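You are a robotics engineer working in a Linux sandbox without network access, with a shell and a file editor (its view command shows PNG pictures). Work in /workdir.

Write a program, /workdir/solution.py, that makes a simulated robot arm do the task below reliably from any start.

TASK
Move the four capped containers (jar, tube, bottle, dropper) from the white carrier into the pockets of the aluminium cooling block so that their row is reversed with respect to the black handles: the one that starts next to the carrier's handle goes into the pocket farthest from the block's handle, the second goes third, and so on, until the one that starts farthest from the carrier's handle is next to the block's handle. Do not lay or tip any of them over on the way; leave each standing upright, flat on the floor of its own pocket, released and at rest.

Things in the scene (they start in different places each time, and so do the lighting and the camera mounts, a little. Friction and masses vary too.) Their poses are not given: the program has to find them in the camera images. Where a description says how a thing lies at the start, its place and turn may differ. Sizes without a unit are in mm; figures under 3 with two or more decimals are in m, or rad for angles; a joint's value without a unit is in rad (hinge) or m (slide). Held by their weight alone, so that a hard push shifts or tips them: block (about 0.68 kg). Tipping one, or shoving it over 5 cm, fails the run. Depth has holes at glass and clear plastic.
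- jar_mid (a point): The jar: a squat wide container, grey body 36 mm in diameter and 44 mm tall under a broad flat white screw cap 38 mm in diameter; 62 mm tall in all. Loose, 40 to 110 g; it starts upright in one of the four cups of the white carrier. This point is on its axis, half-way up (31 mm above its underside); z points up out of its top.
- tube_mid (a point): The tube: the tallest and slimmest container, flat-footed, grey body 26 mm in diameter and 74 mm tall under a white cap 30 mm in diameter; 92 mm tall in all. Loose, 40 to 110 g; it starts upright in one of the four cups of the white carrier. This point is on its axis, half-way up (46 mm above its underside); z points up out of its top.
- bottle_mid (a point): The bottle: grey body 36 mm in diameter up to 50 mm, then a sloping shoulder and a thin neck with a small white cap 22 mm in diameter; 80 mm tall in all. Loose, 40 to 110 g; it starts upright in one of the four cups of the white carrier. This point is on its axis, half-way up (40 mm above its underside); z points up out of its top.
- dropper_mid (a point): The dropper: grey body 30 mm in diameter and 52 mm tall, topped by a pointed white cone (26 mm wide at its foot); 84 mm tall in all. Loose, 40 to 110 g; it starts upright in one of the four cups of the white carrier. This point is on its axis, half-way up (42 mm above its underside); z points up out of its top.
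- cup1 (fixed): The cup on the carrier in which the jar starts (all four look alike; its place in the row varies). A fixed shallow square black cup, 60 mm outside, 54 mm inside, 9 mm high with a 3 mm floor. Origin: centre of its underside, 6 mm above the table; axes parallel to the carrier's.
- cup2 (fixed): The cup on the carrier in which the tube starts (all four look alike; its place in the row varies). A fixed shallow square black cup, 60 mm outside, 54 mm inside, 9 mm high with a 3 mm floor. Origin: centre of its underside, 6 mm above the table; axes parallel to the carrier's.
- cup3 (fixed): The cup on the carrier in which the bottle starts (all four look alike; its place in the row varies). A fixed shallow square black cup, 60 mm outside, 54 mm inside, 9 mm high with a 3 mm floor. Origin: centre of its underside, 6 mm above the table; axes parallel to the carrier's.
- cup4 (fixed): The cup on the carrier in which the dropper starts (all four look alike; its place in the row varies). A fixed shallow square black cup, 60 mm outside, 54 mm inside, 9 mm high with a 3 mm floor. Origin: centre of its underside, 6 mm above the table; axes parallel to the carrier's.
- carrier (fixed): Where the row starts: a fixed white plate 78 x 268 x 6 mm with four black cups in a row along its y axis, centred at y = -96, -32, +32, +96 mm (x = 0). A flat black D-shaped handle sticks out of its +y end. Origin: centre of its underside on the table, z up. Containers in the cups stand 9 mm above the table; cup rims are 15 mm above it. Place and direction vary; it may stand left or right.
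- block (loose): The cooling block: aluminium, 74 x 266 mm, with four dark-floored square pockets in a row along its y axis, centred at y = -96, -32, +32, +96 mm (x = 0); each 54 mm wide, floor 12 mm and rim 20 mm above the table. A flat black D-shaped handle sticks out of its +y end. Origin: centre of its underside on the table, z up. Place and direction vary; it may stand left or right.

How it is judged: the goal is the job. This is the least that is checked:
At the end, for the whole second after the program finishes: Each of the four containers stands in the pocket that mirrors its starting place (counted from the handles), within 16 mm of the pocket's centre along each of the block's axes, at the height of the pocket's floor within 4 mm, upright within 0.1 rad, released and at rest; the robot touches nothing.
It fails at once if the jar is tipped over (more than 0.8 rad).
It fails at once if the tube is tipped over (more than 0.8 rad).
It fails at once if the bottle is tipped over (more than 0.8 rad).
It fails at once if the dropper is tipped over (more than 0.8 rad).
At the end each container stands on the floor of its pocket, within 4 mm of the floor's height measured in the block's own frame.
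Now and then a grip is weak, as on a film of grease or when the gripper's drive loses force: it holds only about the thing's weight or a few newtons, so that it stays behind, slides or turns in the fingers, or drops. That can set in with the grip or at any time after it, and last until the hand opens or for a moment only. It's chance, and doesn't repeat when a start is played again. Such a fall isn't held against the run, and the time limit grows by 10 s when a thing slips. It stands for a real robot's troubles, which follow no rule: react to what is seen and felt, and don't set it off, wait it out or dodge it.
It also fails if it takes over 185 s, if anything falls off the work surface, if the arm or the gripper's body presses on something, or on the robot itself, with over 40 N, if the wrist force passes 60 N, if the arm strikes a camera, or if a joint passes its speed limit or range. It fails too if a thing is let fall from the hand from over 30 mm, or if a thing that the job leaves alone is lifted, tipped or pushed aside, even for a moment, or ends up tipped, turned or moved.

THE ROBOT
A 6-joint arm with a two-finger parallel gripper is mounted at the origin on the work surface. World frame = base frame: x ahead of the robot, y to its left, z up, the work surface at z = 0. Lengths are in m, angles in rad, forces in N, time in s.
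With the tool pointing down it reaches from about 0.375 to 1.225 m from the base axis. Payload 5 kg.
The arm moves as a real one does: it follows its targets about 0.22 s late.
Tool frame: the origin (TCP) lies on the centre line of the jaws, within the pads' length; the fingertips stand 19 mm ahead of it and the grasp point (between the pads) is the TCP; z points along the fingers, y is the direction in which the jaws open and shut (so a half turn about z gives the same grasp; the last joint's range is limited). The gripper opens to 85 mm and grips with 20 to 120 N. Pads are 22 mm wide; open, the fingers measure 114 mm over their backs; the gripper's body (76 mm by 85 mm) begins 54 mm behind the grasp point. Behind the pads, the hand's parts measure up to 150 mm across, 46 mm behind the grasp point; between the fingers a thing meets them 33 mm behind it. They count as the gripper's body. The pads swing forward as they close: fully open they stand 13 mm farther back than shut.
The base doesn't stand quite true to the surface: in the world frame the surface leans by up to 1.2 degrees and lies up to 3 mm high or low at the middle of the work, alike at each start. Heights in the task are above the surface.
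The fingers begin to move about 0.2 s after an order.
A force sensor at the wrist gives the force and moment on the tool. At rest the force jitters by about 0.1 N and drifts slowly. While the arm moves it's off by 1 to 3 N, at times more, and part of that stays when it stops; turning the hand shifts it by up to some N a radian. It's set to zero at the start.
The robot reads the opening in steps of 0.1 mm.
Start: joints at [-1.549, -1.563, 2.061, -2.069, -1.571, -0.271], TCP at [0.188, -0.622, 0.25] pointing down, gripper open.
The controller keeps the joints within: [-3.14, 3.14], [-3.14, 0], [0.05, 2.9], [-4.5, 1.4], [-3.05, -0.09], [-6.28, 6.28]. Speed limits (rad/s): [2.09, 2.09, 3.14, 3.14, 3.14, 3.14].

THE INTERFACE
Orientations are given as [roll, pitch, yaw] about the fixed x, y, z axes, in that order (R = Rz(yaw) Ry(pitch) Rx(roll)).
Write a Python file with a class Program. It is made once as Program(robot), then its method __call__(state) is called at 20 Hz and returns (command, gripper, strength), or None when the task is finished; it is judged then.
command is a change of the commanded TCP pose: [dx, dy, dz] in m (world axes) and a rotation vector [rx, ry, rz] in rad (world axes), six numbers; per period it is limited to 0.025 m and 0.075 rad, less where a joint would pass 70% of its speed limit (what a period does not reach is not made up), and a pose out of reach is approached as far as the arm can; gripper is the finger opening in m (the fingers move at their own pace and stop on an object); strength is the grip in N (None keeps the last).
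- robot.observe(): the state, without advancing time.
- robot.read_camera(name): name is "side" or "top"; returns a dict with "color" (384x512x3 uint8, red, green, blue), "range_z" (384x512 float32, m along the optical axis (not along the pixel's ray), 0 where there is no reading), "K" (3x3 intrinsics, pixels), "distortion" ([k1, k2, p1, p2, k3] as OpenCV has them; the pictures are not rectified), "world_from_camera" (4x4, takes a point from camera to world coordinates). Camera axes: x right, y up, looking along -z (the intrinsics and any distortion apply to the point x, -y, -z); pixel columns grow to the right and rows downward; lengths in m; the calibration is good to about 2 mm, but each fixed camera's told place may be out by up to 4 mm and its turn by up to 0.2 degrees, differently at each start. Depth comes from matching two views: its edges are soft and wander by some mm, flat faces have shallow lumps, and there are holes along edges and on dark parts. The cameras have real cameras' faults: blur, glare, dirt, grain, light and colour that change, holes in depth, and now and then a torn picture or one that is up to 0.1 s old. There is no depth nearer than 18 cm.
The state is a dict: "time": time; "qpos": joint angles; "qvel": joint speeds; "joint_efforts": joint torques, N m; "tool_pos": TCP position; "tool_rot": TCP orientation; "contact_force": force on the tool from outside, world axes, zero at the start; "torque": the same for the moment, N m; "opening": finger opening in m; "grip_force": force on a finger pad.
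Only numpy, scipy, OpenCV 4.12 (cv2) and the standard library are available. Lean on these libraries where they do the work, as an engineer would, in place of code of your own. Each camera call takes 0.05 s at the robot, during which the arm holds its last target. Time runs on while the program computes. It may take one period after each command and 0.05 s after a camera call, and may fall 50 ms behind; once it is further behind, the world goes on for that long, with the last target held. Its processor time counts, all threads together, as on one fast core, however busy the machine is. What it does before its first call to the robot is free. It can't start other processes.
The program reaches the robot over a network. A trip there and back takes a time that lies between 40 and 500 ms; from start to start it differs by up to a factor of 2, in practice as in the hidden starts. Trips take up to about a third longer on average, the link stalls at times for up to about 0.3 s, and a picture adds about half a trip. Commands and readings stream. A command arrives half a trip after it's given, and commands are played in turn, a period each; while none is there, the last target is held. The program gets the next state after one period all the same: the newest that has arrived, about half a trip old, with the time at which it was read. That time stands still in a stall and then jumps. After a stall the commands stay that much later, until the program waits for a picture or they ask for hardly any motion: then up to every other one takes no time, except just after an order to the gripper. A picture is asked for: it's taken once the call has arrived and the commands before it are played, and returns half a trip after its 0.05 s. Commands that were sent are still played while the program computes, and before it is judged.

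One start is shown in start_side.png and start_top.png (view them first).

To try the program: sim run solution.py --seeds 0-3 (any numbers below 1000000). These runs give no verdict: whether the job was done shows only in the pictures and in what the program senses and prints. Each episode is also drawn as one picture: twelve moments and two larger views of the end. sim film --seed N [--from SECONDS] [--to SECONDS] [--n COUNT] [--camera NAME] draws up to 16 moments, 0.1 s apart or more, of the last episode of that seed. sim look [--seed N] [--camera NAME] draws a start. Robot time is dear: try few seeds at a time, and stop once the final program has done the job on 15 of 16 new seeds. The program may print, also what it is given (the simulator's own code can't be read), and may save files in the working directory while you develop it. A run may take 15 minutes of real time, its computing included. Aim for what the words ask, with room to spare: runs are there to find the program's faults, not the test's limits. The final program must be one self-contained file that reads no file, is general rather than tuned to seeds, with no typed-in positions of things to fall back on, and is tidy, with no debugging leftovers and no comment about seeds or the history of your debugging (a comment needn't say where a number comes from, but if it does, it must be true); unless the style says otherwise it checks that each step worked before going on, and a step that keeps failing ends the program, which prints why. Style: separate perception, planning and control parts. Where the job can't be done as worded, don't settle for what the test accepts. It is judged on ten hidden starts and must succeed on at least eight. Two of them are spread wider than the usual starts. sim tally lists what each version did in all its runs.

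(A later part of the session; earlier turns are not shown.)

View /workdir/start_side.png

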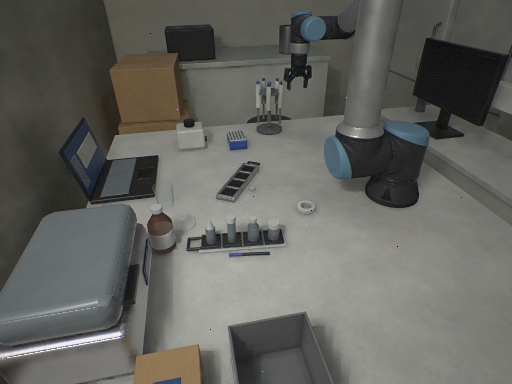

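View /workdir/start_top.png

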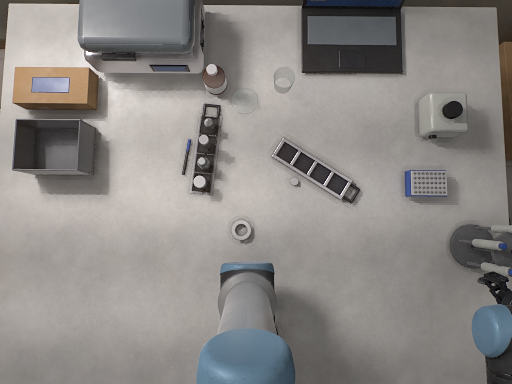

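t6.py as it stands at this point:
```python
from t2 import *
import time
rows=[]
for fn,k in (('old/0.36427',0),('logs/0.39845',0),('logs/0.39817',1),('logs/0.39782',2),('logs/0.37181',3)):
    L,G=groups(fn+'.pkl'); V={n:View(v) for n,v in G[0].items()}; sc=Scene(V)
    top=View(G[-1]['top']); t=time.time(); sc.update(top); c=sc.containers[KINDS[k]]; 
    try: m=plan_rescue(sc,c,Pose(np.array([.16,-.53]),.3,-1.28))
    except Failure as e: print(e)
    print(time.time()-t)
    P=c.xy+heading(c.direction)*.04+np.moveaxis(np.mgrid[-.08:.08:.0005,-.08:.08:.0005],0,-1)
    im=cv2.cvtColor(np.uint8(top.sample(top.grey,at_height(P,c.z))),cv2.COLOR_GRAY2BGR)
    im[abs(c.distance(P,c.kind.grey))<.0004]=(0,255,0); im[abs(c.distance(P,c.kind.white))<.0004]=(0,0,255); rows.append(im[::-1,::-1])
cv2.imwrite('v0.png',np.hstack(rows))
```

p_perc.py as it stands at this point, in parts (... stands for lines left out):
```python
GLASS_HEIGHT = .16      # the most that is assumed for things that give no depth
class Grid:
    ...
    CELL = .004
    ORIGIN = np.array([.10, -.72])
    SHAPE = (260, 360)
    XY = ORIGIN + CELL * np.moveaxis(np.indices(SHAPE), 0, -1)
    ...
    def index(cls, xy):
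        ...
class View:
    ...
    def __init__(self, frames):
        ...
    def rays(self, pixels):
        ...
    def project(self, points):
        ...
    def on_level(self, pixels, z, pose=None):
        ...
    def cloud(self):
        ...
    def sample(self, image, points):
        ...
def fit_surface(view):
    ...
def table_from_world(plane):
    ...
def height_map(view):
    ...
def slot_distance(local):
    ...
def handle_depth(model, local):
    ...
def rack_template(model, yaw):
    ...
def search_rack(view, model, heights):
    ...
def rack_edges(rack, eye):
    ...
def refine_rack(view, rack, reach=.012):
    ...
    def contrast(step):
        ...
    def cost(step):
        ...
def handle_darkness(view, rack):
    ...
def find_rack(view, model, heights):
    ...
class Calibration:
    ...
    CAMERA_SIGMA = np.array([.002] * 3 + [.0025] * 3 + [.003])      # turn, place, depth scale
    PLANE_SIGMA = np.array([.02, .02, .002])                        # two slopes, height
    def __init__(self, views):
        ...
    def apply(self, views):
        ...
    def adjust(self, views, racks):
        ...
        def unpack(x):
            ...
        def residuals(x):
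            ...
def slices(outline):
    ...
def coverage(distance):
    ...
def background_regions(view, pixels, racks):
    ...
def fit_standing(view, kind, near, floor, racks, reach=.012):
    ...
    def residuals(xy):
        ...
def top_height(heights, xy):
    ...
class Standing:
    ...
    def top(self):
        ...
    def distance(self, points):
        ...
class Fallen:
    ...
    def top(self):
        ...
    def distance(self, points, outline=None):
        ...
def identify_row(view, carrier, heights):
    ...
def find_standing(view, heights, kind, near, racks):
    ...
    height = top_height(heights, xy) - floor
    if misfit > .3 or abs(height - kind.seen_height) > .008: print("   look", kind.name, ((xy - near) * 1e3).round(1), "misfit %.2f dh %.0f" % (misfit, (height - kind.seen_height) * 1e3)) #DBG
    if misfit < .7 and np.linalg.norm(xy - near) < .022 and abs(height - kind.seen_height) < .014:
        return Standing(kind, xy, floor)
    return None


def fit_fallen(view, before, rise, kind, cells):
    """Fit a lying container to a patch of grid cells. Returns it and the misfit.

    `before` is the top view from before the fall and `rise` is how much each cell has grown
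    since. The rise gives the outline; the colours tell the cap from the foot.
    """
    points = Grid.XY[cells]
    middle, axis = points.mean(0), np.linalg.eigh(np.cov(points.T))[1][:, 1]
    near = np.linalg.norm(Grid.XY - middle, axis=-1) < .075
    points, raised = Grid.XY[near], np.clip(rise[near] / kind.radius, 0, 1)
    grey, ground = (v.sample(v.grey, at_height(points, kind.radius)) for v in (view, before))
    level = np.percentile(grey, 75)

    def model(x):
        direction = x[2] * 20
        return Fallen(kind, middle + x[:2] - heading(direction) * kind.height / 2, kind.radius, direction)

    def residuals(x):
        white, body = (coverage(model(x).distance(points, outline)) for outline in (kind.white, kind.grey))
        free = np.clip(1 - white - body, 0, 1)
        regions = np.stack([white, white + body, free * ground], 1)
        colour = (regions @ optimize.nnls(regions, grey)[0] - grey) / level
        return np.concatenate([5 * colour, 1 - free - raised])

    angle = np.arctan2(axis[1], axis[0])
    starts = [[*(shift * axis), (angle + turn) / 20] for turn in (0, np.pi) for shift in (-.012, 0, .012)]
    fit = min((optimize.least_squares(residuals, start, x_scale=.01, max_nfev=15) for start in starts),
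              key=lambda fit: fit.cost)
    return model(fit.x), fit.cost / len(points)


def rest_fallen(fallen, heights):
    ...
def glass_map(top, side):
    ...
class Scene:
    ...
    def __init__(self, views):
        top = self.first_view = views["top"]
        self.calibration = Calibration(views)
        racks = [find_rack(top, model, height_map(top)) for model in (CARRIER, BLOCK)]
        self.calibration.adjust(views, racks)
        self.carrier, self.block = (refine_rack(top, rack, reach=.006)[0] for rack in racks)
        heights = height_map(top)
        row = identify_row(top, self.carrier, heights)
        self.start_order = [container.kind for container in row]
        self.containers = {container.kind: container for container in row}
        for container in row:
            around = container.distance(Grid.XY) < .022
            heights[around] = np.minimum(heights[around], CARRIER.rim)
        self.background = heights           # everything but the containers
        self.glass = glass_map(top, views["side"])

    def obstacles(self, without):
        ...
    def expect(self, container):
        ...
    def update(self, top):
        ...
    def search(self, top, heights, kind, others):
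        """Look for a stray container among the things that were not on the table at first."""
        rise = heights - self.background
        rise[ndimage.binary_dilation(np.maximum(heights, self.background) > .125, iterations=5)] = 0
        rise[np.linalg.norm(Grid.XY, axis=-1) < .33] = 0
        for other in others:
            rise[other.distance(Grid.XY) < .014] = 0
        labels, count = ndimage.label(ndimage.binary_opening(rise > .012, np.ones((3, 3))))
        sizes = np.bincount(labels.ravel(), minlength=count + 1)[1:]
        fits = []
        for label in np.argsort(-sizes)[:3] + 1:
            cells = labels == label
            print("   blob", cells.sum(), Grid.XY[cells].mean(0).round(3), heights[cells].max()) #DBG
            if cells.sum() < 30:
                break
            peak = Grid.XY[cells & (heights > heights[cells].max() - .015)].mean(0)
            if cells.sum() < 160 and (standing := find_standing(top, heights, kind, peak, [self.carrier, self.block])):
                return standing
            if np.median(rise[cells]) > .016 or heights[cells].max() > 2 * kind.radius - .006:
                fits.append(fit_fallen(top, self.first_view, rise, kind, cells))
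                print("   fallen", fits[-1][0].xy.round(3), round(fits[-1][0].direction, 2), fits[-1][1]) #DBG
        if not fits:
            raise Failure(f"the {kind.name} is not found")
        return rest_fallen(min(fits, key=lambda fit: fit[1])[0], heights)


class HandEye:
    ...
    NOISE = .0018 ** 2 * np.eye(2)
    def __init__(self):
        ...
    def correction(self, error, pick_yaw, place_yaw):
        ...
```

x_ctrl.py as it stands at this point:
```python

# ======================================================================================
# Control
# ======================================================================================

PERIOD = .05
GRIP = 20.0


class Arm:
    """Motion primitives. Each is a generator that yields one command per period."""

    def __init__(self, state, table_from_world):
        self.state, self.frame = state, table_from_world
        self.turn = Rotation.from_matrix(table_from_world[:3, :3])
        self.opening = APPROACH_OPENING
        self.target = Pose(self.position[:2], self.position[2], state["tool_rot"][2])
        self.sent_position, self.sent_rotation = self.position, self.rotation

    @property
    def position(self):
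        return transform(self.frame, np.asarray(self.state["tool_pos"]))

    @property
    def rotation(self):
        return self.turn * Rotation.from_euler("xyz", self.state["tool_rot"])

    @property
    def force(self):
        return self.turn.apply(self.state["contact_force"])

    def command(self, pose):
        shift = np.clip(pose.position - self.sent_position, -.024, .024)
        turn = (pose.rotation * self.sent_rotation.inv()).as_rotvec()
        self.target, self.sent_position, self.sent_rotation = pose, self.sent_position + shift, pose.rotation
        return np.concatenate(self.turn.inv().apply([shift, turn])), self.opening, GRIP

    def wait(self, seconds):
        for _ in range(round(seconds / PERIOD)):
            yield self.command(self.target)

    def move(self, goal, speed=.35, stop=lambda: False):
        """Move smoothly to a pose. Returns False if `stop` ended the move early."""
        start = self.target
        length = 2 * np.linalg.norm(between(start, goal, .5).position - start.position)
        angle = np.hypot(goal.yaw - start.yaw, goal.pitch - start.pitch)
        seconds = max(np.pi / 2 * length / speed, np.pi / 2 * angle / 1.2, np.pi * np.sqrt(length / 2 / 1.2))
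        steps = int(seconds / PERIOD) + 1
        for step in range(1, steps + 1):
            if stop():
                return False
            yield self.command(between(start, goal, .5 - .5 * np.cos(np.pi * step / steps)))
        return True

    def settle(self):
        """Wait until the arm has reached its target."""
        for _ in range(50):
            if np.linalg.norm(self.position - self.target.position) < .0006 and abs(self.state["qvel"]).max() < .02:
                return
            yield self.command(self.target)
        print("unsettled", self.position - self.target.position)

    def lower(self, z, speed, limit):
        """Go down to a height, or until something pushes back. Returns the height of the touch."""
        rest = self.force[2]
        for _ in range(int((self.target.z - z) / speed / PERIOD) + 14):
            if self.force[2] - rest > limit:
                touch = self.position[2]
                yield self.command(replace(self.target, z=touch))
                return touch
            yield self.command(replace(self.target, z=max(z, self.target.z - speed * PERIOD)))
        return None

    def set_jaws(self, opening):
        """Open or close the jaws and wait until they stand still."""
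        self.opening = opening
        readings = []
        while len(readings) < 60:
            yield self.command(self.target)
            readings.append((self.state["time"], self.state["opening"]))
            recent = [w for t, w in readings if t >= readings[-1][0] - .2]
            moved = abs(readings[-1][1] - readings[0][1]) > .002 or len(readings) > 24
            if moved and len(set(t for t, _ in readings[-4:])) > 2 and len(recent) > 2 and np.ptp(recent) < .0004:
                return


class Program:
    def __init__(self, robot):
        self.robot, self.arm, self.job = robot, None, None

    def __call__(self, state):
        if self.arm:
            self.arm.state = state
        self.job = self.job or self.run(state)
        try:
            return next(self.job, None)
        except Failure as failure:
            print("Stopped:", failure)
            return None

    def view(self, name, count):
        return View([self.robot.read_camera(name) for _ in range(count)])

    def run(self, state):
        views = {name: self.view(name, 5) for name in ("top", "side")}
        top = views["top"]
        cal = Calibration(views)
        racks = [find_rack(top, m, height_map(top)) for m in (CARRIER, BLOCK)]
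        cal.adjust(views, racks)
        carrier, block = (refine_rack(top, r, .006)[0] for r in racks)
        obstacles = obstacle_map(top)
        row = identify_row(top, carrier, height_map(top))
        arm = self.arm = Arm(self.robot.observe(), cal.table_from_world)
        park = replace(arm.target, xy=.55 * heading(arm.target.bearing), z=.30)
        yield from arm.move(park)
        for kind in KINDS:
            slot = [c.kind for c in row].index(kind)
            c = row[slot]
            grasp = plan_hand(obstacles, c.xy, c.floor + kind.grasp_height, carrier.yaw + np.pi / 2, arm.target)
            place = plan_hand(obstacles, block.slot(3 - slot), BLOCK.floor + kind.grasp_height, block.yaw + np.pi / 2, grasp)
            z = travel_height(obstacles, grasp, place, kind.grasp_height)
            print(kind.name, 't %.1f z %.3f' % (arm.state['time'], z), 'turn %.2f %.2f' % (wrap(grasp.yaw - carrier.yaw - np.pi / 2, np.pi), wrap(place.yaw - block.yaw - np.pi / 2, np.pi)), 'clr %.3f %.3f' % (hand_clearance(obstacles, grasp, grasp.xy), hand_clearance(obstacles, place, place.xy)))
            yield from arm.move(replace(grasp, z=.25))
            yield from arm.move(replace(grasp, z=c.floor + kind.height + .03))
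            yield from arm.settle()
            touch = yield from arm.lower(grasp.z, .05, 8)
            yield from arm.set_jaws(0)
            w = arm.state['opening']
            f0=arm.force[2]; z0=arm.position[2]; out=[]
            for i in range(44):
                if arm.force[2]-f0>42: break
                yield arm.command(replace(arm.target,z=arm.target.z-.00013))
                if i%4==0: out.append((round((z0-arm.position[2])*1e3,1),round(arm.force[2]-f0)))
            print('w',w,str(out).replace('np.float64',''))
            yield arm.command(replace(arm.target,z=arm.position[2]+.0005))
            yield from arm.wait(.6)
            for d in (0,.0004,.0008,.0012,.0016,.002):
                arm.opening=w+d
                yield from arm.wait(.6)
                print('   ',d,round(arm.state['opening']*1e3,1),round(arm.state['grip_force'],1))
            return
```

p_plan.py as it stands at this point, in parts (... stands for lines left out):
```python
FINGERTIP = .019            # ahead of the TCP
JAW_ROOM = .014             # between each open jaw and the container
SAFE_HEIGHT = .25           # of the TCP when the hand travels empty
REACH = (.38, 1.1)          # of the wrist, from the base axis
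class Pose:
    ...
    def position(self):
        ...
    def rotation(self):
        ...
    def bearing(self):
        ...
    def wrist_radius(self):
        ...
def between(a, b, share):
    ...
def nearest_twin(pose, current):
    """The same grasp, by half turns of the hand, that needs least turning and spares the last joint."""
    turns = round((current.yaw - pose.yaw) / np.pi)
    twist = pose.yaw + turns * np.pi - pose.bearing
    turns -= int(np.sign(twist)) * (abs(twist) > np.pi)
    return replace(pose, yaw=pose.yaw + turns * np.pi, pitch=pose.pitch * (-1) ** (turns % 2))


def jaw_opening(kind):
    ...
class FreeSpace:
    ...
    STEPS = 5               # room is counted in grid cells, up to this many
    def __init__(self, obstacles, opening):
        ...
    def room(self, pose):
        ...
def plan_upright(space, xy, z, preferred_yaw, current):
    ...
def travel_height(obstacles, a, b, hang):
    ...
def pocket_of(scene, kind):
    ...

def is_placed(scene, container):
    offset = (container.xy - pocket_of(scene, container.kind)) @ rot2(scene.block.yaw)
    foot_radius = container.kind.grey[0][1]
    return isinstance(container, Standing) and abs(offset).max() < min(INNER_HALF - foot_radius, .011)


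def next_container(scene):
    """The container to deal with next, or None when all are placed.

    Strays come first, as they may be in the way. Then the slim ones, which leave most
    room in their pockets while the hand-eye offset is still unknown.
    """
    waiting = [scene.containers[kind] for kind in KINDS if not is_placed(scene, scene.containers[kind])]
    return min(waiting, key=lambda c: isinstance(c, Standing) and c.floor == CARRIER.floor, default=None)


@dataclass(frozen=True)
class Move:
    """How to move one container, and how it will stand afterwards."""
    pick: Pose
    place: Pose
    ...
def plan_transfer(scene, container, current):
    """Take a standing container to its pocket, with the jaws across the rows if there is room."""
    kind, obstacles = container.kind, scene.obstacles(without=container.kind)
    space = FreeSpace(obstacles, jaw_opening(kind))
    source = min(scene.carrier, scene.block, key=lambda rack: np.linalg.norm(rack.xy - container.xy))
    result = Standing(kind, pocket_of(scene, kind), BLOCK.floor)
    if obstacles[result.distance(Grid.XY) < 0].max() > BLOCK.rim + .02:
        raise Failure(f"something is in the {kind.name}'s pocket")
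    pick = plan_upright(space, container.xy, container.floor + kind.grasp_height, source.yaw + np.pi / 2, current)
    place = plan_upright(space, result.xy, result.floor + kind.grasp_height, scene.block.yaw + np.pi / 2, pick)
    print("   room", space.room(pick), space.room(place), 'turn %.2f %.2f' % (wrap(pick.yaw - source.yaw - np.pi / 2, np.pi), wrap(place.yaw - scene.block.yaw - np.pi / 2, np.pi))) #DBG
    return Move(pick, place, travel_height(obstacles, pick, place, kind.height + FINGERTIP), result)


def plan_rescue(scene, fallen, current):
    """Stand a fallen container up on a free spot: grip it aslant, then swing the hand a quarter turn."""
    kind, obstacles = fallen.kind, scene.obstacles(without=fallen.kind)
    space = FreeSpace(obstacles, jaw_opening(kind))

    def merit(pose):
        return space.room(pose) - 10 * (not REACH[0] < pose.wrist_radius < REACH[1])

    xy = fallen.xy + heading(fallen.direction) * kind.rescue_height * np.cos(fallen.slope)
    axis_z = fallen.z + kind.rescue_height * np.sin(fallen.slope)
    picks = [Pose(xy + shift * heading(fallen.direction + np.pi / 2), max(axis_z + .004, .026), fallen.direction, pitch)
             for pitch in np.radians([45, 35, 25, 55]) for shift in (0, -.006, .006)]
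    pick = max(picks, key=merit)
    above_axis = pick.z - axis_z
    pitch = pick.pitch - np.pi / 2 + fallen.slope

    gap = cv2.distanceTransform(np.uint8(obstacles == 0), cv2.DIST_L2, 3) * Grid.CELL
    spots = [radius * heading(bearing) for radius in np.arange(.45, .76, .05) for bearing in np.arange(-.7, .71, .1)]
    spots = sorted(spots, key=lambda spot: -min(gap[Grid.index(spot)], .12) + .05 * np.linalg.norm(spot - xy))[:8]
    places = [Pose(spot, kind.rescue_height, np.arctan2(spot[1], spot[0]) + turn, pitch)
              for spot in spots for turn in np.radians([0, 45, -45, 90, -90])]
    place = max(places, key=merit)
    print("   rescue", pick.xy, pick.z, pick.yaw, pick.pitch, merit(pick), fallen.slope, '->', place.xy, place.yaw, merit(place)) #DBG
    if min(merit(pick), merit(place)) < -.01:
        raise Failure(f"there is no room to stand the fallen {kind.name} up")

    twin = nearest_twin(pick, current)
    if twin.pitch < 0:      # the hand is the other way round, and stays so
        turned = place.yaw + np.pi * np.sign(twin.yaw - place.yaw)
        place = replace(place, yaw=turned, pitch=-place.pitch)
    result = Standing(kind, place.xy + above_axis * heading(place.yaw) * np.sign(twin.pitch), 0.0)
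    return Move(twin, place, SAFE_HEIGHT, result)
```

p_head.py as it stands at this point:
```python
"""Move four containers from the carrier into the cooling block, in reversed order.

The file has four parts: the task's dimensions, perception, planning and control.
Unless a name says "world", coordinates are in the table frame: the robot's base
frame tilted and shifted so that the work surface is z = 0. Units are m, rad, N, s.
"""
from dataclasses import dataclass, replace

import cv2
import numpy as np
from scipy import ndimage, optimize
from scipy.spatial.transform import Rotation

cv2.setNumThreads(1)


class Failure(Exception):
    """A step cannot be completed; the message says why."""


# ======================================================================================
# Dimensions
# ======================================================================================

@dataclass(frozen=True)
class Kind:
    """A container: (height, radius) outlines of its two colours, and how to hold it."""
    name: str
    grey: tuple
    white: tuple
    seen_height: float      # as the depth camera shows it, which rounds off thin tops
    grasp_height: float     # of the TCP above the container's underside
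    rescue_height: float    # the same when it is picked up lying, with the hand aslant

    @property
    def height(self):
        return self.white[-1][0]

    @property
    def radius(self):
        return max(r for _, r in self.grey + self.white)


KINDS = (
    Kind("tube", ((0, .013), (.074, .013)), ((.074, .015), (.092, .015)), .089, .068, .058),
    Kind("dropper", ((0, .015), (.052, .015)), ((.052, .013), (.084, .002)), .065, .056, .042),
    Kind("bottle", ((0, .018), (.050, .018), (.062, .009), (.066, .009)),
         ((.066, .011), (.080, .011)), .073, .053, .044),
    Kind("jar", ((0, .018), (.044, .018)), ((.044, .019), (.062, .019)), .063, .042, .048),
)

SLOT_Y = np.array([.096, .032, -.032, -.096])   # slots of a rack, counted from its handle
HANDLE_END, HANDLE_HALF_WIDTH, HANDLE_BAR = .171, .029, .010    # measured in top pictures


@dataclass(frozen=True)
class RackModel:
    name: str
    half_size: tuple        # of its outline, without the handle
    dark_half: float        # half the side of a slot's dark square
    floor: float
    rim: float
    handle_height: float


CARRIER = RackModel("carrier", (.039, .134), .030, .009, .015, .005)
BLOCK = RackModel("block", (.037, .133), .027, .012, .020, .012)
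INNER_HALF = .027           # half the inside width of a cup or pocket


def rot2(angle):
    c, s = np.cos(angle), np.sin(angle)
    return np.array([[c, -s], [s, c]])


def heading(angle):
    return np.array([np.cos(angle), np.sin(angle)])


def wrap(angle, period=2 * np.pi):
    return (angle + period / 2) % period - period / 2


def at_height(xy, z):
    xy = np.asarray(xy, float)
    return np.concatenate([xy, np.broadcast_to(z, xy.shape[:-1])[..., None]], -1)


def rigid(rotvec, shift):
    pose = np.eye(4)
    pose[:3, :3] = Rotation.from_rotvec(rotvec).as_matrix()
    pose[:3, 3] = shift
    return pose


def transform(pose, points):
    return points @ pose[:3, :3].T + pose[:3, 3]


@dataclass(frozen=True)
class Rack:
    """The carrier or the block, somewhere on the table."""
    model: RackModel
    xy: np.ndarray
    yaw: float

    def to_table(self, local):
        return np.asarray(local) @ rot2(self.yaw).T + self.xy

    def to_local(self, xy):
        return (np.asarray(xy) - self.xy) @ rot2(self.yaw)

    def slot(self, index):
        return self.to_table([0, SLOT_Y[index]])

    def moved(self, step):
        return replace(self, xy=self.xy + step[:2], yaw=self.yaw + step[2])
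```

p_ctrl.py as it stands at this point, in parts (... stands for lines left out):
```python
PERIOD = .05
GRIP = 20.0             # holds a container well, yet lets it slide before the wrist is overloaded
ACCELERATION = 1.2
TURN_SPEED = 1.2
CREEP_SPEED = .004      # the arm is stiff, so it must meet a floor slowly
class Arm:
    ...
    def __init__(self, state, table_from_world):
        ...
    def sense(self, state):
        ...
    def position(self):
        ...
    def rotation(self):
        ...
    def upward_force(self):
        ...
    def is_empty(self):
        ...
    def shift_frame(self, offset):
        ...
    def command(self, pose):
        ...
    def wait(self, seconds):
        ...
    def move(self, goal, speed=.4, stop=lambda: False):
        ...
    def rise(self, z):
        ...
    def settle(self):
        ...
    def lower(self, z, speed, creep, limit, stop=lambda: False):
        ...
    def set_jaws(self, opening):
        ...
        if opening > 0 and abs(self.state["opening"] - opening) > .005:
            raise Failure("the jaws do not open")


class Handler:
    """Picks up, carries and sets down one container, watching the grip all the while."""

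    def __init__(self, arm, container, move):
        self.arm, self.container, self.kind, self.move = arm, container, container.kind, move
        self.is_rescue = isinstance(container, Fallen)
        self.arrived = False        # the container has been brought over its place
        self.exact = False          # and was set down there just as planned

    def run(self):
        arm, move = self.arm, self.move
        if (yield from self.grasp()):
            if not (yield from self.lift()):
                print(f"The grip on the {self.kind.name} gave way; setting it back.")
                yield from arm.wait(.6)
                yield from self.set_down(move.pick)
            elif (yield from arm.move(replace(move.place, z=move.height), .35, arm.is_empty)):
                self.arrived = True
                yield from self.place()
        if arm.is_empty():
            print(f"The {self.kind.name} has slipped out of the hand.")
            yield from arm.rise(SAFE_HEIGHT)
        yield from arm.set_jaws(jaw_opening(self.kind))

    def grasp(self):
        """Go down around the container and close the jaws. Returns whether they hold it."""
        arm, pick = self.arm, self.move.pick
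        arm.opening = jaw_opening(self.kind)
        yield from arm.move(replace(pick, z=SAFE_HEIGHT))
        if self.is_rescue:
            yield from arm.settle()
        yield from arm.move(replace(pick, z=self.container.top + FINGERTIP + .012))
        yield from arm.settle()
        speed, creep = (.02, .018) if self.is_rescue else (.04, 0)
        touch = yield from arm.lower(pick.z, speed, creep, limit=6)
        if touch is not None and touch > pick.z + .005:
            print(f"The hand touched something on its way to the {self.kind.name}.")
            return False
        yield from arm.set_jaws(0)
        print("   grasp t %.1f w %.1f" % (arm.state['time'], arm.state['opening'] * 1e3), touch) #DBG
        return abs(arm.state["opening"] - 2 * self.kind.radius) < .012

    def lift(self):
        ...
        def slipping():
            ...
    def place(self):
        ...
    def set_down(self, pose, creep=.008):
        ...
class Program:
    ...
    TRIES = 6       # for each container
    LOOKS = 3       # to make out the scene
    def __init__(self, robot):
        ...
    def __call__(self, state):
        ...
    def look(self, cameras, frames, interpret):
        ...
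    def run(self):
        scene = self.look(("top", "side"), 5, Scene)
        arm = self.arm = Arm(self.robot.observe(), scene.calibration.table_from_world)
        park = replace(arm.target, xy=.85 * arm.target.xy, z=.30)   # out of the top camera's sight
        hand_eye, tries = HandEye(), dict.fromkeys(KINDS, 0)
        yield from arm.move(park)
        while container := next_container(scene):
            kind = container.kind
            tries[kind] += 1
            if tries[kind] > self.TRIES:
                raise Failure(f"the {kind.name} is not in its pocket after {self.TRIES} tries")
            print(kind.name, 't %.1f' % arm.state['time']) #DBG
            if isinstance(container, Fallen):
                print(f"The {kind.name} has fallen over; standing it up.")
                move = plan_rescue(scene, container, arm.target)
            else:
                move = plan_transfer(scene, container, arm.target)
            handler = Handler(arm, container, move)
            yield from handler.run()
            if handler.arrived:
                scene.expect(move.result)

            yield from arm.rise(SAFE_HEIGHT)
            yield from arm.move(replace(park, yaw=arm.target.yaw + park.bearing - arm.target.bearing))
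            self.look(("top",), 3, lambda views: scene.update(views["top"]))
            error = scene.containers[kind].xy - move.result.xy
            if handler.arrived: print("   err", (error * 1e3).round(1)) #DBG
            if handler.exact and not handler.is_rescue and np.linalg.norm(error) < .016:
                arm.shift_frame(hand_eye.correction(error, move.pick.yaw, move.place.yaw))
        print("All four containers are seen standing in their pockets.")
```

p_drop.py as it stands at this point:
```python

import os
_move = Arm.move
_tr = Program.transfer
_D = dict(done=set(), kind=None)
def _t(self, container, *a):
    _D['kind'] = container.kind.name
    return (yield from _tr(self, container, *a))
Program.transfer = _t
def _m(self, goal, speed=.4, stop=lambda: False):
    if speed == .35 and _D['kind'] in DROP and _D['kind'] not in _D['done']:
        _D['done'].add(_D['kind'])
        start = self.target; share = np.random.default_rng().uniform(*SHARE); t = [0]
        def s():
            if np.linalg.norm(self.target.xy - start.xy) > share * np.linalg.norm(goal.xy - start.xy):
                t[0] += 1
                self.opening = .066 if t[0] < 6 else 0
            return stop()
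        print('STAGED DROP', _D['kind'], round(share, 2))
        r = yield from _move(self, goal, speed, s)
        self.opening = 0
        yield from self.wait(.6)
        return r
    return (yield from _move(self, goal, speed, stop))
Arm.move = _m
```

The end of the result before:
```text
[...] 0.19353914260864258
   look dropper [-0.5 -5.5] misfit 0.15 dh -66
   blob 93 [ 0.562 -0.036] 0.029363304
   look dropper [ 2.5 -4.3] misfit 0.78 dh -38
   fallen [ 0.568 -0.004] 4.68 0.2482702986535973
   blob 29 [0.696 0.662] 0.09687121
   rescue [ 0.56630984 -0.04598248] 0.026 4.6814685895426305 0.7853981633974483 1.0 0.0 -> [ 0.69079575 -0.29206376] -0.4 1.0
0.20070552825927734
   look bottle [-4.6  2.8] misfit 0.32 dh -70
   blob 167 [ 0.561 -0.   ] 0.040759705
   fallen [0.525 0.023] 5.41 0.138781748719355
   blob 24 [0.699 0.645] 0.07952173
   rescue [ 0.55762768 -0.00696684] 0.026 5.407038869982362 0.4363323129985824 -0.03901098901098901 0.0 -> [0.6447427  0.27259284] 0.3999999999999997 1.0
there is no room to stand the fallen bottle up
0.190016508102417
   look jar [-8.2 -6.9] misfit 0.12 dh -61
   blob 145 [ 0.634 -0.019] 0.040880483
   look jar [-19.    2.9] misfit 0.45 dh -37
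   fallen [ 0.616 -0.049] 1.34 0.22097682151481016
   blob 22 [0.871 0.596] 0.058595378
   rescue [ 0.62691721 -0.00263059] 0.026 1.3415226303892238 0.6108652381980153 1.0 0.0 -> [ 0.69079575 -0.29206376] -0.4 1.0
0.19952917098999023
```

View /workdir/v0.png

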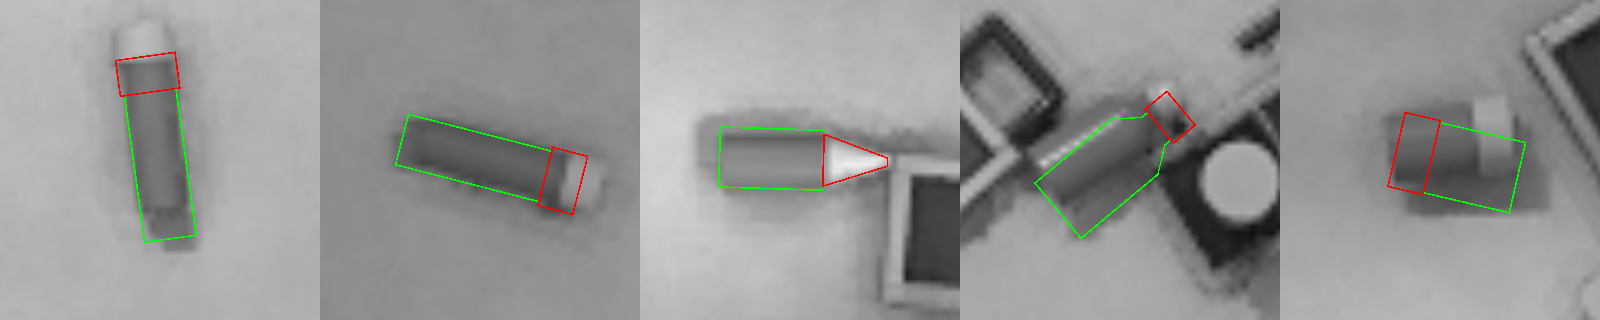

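```bash
cd /workdir; python3 - <<'E'
s=open('p_perc.py').read()
a=s.index('def fit_fallen'); b=s.index('    angle = np.arctan2(axis[1]')
s=s[:a]+'''def fit_fallen(view, rise, kind, cells):
    """Fit a lying container to a patch of grid cells. Returns it and the misfit.

    `rise` is how much each cell has grown since the start. That gives the outline, which
    shadows would spoil in the colour picture; the colours inside it tell cap from body.
    """
    points = Grid.XY[cells]
    middle, axis = points.mean(0), np.linalg.eigh(np.cov(points.T))[1][:, 1]
    near = np.linalg.norm(Grid.XY - middle, axis=-1) < .075
    points, raised = Grid.XY[near], np.clip(rise[near] / kind.radius - .3, 0, 1)
    grey = view.sample(view.grey, at_height(points, kind.radius))
    whiteness = np.clip((grey / np.median(grey[cells[near]]) - 1.05) / .25, 0, 1)

    def model(x):
        direction = x[2] * 20
        return Fallen(kind, middle + x[:2] - heading(direction) * kind.height / 2, kind.radius, direction)

    def residuals(x):
        white, body = (coverage(model(x).distance(points, outline)) for outline in (kind.white, kind.grey))
        return np.concatenate([white + body - raised, white * (1 - whiteness), body * whiteness])

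'''+s[b:]
s=s.replace("fit_fallen(top, self.first_view, rise,","fit_fallen(top, rise,").replace("top = self.first_view = views","top = views")
s=s.replace("rise[ndimage.binary_dilation(np.maximum(heights, self.background) > .125, iterations=5)] = 0","rise[ndimage.binary_dilation((heights > .125) | (self.background > .045), iterations=5)] = 0")
open('p_perc.py','w').write(s)
E
python3 t6.py
```

View /workdir/v0.png

```text
   look tube [-16.2  -9.5] misfit 0.09 dh -83
   blob 131 [0.524 0.002] 0.02832651
   look tube [-1.9 -1.4] misfit 0.56 dh -66
   fallen [ 0.478 -0.005] 0.17 0.005338864650150658
   rescue [0.53556079 0.00426604] 0.026 0.16886017111632182 0.6108652381980153 1.0 0.0 -> [ 5.50000000e-01 -6.10622664e-17] 0.7853981633974482 1.0
0.17871642112731934
   look tube [-5.1 12.3] misfit 0.17 dh -84
   blob 133 [ 0.574 -0.012] 0.030686086
   look tube [17.7 -8.3] misfit 0.65 dh -77
   fallen [0.582 0.034] 4.54 0.005519088205428612
   rescue [ 0.57206743 -0.02294641] 0.026 4.53841074677362 0.7853981633974483 1.0 0.0 -> [ 0.41447745 -0.17523825] 1.1707963267948966 1.0
0.17670392990112305
   look dropper [-0.5 -5.5] misfit 0.15 dh -66
   blob 93 [ 0.562 -0.036] 0.029363304
   look dropper [ 2.5 -4.3] misfit 0.78 dh -38
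   fallen [ 0.562 -0.004] 4.75 0.008583162655870448
   rescue [ 0.56343104 -0.04629248] 0.026 4.747166439722104 0.7853981633974483 1.0 0.0 -> [ 0.69079575 -0.29206376] -0.4 1.0
0.18705296516418457
   look bottle [-4.6  2.8] misfit 0.32 dh -70
   blob 167 [ 0.561 -0.   ] 0.040759705
   fallen [0.537 0.029] 5.37 0.015247294333205166
   rescue [ 0.56843463 -0.00184177] 0.026 5.372513885854771 0.4363323129985824 -0.026373626373626374 0.0 -> [0.6447427  0.27259284] 0.3999999999999997 1.0
there is no room to stand the fallen bottle up
0.1685802936553955
   look jar [-8.2 -6.9] misfit 0.12 dh -61
   blob 145 [ 0.634 -0.019] 0.040880483
   look jar [-19.    2.9] misfit 0.45 dh -37
   fallen [0.626 0.014] 4.95 0.00884184528153442
   blob 15 [ 0.126 -0.69 ] 0.10382979
   rescue [ 0.63773916 -0.03284025] 0.026 4.954768343367287 0.7853981633974483 1.0 0.0 -> [ 0.69079575 -0.29206376] -0.4 1.0
0.18663287162780762
```

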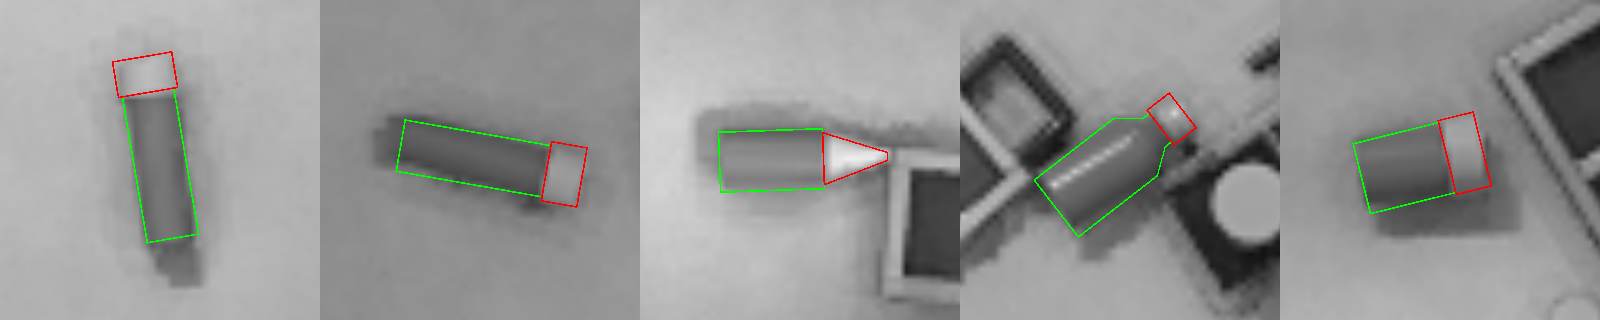

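```bash
cd /workdir; python3 - <<'E'
s=open('p_plan.py').read()
a=s.index('def next_container'); b=s.index('@dataclass(frozen=True)\nclass Move')
s=s[:a]+s[b:]
s=s.replace('''    twist = pose.yaw + turns * np.pi - pose.bearing
    turns -= int(np.sign(twist)) * (abs(twist) > np.pi)
''','''    twist = (pose.yaw - pose.bearing) / np.pi
    turns = int(np.clip(turns, np.ceil(-1 - twist), np.floor(1 - twist)))
''')
s=s.replace('''    pick: Pose
    place''','''    container: Standing | Fallen
    pick: Pose
    place''').replace("Move(pick,","Move(container, pick,").replace("Move(twin,","Move(fallen, twin,")
s+='''
def plan_next(scene, current):
    """The next move, or None when all containers are placed.

    Strays come first, as they may be in the way; then the slim ones, which leave most room
    in their pockets while the hand-eye offset is unknown. One that is blocked has to wait.
    """
    waiting = [scene.containers[kind] for kind in KINDS if not is_placed(scene, scene.containers[kind])]
    waiting.sort(key=lambda container: isinstance(container, Standing) and container.floor == CARRIER.floor)
    reasons = []
    for container in waiting:
        try:
            return (plan_rescue if isinstance(container, Fallen) else plan_transfer)(scene, container, current)
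        except Failure as failure:
            reasons.append(str(failure))
    if reasons:
        raise Failure("; ".join(reasons))
    return None

'''
open('p_plan.py','w').write(s)
s=open('p_ctrl.py').read()
s=s.replace('''        while container := next_container(scene):
            kind = container.kind
''','''        while move := plan_next(scene, arm.target):
            kind = move.container.kind
''')
a=s.index("            if isinstance(container, Fallen):\n                print(f\"The {kind.name} has fallen"); b=s.index("            yield from handler.run()")
s=s[:a]+"            handler = Handler(arm, move)\n"+s[b:]
s=s.replace('''    def __init__(self, arm, container, move):
        self.arm, self.container, self.kind, self.move = arm, container, container.kind, move
        self.is_rescue = isinstance(container, Fallen)''','''    def __init__(self, arm, move):
        self.arm, self.move, self.kind = arm, move, move.container.kind
        self.is_rescue = isinstance(move.container, Fallen)''').replace("self.container.top","self.move.container.top")
s=s.replace('''        if (yield from self.grasp()):''','''        if self.is_rescue:
            print(f"The {self.kind.name} has fallen over; standing it up.")
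        if (yield from self.grasp()):''')
open('p_ctrl.py','w').write(s)
E
for p in "tube 19" "dropper 20" "bottle 23" "jar 22"; do set -- $p
(cat p_head.py p_perc.py p_plan.py p_ctrl.py; echo "DROP=['$1'];SHARE=(.2,.5)"; cat p_drop.py p_log.py) > exp.py; sim run exp.py --seeds $2; done
```

```text
seed 19: stopped at 0.00 s: the program stopped with an error, or used up its computing time (0.0 s)
  peaks (forces smoothed over 0.04 s; joint_speed as a share of its limit): {'wrist_N': 0.0, 'joint_speed': 0.0}
  printed:
    Traceback (most recent call last):
      File "/workdir/exp.py", line 1110, in <module>
        _tr = Program.transfer
              ^^^^^^^^^^^^^^^^
    AttributeError: type object 'Program' has no attribute 'transfer'
1 run
seed 20: stopped at 0.00 s: the program stopped with an error, or used up its computing time (0.0 s)
  peaks (forces smoothed over 0.04 s; joint_speed as a share of its limit): {'wrist_N': 0.0, 'joint_speed': 0.0}
  printed:
    Traceback (most recent call last):
      File "/workdir/exp.py", line 1110, in <module>
        _tr = Program.transfer
              ^^^^^^^^^^^^^^^^
    AttributeError: type object 'Program' has no attribute 'transfer'
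1 run
seed 23: stopped at 0.00 s: the program stopped with an error, or used up its computing time (0.0 s)
  peaks (forces smoothed over 0.04 s; joint_speed as a share of its limit): {'wrist_N': 0.0, 'joint_speed': 0.0}
  printed:
    Traceback (most recent call last):
      File "/workdir/exp.py", line 1110, in <module>
        _tr = Program.transfer
              ^^^^^^^^^^^^^^^^
    AttributeError: type object 'Program' has no attribute 'transfer'
1 run
seed 22: stopped at 0.00 s: the program stopped with an error, or used up its computing time (0.0 s)
  peaks (forces smoothed over 0.04 s; joint_speed as a share of its limit): {'wrist_N': 0.0, 'joint_speed': 0.0}
  printed:
    Traceback (most recent call last):
      File "/workdir/exp.py", line 1110, in <module>
        _tr = Program.transfer
              ^^^^^^^^^^^^^^^^
    AttributeError: type object 'Program' has no attribute 'transfer'
1 run
```

```bash
cd /workdir; python3 - <<'E'
s=open('p_drop.py').read()
s=s.replace("_tr = Program.transfer","_tr = Handler.run").replace("def _t(self, container, *a):","def _t(self):").replace("container.kind.name","self.kind.name").replace("_tr(self, container, *a)","_tr(self)").replace("Program.transfer = _t","Handler.run = _t")
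open('p_drop.py','w').write(s)
E
wc -l p_*.py
cat > drop.sh <<'E'
(cat p_head.py p_perc.py p_plan.py p_ctrl.py; echo "DROP=['$1'];SHARE=($3,$4)"; cat p_drop.py p_log.py) > exp.py; python3 exp.py && sim run exp.py --seeds $2
E
bash drop.sh tube 19 .2 .5; bash drop.sh dropper 20 .2 .5
```

```text
  268 p_ctrl.py
   25 p_drop.py
  118 p_head.py
   23 p_log.py
  536 p_perc.py
  183 p_plan.py
 1153 total
seed 19: ran (134.15 s, 1.97 s of it while the program computed)
  peaks (forces smoothed over 0.04 s; joint_speed as a share of its limit): {'wrist_N': 29.95, 'joint_speed': 0.36}
  printed:
       room 1.0 1.0 turn 0.00 0.00
    tube t 3.9
       grasp t 11.6 w 28.2 None
    STAGED DROP tube 0.43
    The tube has slipped out of the hand.
       look tube [-5. 12.] misfit 0.17 dh -85
       blob 139 [ 0.581 -0.027] 0.032612745
       look tube [16.6 -4.3] misfit 0.60 dh -68
       fallen [0.59  0.016] 4.5 0.005739318259725148
       rescue [ 0.57739793 -0.04056609] 0.026 4.495658342225647 0.7853981633974483 1.0 0.0 -> [ 0.41447745 -0.17523825] 1.1707963267948966 1.0
    tube t 19.6
    The tube has fallen over; standing it up.
       grasp t 31.4 w 24.0 None
       down t 46.1 w 24.0 g 23.6 touch -0.3
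       look tube [3.4 4.9] misfit 0.40 dh -1
       err [3.4 4.9]
       room 1.0 1.0 turn 0.00 0.00
    tube t 50.1
       grasp t 56.6 w 28.2 None
       down t 63.3 w 28.2 g 19.5 touch -0.0
       err [-0.3 -1.7]
       room 1.0 1.0 turn 0.00 0.00
    dropper t 67.3
       grasp t 76.0 w 28.0 None
       down t 85.5 w 28.0 g 21.2 touch 0.3
       err [4.8 1.1]
       room 1.0 1.0 turn 0.00 0.00
    bottle t 89.5
       grasp t 97.5 w 34.9 None
       down t 107.0 w 34.9 g 20.0 touch 0.5
       err [2.2 2.1]
       room 1.0 1.0 turn 0.00 0.00
    jar t 110.9
       grasp t 119.0 w 36.4 None
       down t 128.1 w 36.4 g 19.9 touch 0.3
       err [2.  1.2]
    All four containers are seen standing in their pockets.
    log logs/0.39845.pkl
seed 19 drawn, picture: /workdir/pics/film_46_19.png
1 run
seed 20: ran (159.46 s, 2.14 s of it while the program computed)
  peaks (forces smoothed over 0.04 s; joint_speed as a share of its limit): {'wrist_N': 19.16, 'joint_speed': 0.35}
  printed:
       room 1.0 1.0 turn 0.00 0.00
    tube t 4.4
       grasp t 11.8 w 28.2 None
       down t 20.9 w 28.2 g 19.6 touch -0.9
       err [1.3 0.5]
       room 1.0 1.0 turn 0.00 0.00
    dropper t 24.6
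       grasp t 33.2 w 28.0 None
    STAGED DROP dropper 0.37
    The dropper has slipped out of the hand.
       look dropper [-5.  -7.2] misfit 0.15 dh -64
       blob 103 [0.714 0.025] 0.029041609
       look dropper [-0.5  4.4] misfit 0.63 dh -39
       fallen [0.747 0.017] 2.92 0.005491874877192788
       blob 18 [ 0.107 -0.685] 0.045366574
       rescue [0.70570269 0.02615237] 0.026 2.9162495109445565 0.7853981633974483 1.0 0.0 -> [0.69079575 0.29206376] 0.3999999999999997 1.0
    dropper t 40.9
    The dropper has fallen over; standing it up.
       grasp t 54.6 w 28.5 None
       down t 69.6 w 28.5 g 20.5 touch -2.3
       look dropper [-1.5  1.4] misfit 0.45 dh -2
       err [-1.5  1.4]
       room 1.0 1.0 turn 0.00 0.00
    dropper t 75.9
       grasp t 84.6 w 28.0 None
    The grip on the dropper gave way; setting it back.
       down t 86.9 w 28.9 g 1.1 touch None
       look dropper [-0.7 -0.2] misfit 0.47 dh -2
       room 1.0 1.0 turn 0.00 0.00
    dropper t 93.2
       grasp t 101.9 w 28.0 None
       down t 111.9 w 28.0 g 21.1 touch -1.2
       err [ 0.6 -0.9]
       room 1.0 1.0 turn 0.00 0.00
    bottle t 115.9
       grasp t 123.8 w 35.0 None
       down t 133.1 w 35.0 g 19.7 touch -0.8
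       err [ 0.9 -0.1]
       room 1.0 1.0 turn 0.00 0.00
    jar t 136.4
       grasp t 144.5 w 36.4 None
       down t 153.4 w 36.4 g 19.7 touch -0.9
       err [ 0.2 -0.4]
    All four containers are seen standing in their pockets.
    log logs/0.39817.pkl
seed 20 drawn, picture: /workdir/pics/film_47_20.png
1 run
```

```bash
cd /workdir; sim film --seed 19 --from 13 --to 50 --n 16; bash drop.sh bottle 23 .2 .5; bash drop.sh jar 24 .3 .7
```

```text
picture: /workdir/pics/part_0_19.png
seed 23: ran (139.79 s, 1.97 s of it while the program computed)
  peaks (forces smoothed over 0.04 s; joint_speed as a share of its limit): {'wrist_N': 20.81, 'joint_speed': 0.49}
  printed:
       room 1.0 1.0 turn 0.00 0.00
    tube t 4.6
       grasp t 10.3 w 28.2 None
       down t 19.9 w 28.2 g 19.6 touch -0.1
       err [ 0.1 -0.5]
       room 1.0 1.0 turn 0.00 0.00
    dropper t 25.2
       grasp t 32.2 w 28.0 None
       down t 40.4 w 27.8 g 4.9 touch 3.5
       err [-0.2 -2.3]
       room 1.0 1.0 turn 0.00 0.00
    bottle t 46.0
       grasp t 52.7 w 35.0 None
    STAGED DROP bottle 0.29
    The bottle has slipped out of the hand.
       look bottle [ 19.6 -28.1] misfit 0.42 dh -65
       blob 175 [0.572 0.035] 0.04144971
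       fallen [0.556 0.003] 1.11 0.007500444215603518
       rescue [0.57528146 0.04258764] 0.026 1.1074266491516176 0.7853981633974483 1.0 0.0 -> [0.5970025  0.05990005] 0.09999999999999987 1.0
    bottle t 61.8
    The bottle has fallen over; standing it up.
       grasp t 74.5 w 34.9 None
       down t 86.9 w 34.9 g 24.0 touch 0.4
       err [-2.8 -1.9]
       room 1.0 1.0 turn 0.00 0.00
    bottle t 91.9
       grasp t 102.3 w 34.9 None
       down t 110.6 w 34.9 g 20.1 touch 0.1
       err [ 1.9 -2.8]
       room 1.0 1.0 turn 0.00 0.00
    jar t 116.1
       grasp t 122.7 w 36.4 None
       down t 132.1 w 36.4 g 20.0 touch 0.1
       err [ 0.1 -0.8]
    All four containers are seen standing in their pockets.
    log logs/0.38885.pkl
seed 23 drawn, picture: /workdir/pics/film_48_23.png
1 run
seed 24: ran (136.28 s, 1.84 s of it while the program computed)
  peaks (forces smoothed over 0.04 s; joint_speed as a share of its limit): {'wrist_N': 19.66, 'joint_speed': 0.49}
  printed:
       room 1.0 1.0 turn 0.00 0.00
    tube t 4.2
       grasp t 11.9 w 28.2 None
       down t 21.6 w 28.4 g 10.1 touch None
       err [0.8 1.8]
       room 1.0 1.0 turn 0.00 0.00
    dropper t 25.3
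       grasp t 33.7 w 28.0 None
       down t 43.2 w 28.0 g 21.1 touch -0.1
       err [1.1 1.1]
       room 1.0 1.0 turn 0.00 0.00
    bottle t 46.8
       grasp t 55.0 w 34.8 None
       down t 64.0 w 34.8 g 20.0 touch -0.0
       err [0.1 1. ]
       room 1.0 1.0 turn 0.00 0.00
    jar t 67.6
       grasp t 76.2 w 36.4 None
    STAGED DROP jar 0.38
    The jar has slipped out of the hand.
       look jar [-8.9 -8.1] misfit 0.33 dh -59
       blob 156 [0.563 0.07 ] 0.040028173
       look jar [-0.   7.7] misfit 0.41 dh -26
       fallen [0.567 0.098] 4.54 0.005188924659951152
       blob 12 [0.832 0.182] 0.07133709
       rescue [0.56444079 0.04927413] 0.026 4.53567652311036 0.7853981633974483 1.0 0.0 -> [ 6.00000000e-01 -6.66133815e-17] -1.1102230246251565e-16 1.0
    jar t 84.1
    The jar has fallen over; standing it up.
       grasp t 96.8 w 36.0 None
       down t 110.1 w 36.0 g 21.3 touch -1.3
       look jar [0.4 1.1] misfit 0.41 dh -1
       err [0.4 1.1]
       room 1.0 1.0 turn 0.00 0.00
    jar t 114.9
       grasp t 122.4 w 36.4 None
       down t 130.3 w 36.4 g 20.0 touch 0.0
       err [ 0.1 -0.3]
    All four containers are seen standing in their pockets.
    log logs/0.38885.pkl
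seed 24 drawn, picture: /workdir/pics/film_49_24.png
1 run
```

View /workdir/pics/part_0_19.png

View /workdir/pics/film_49_24.png

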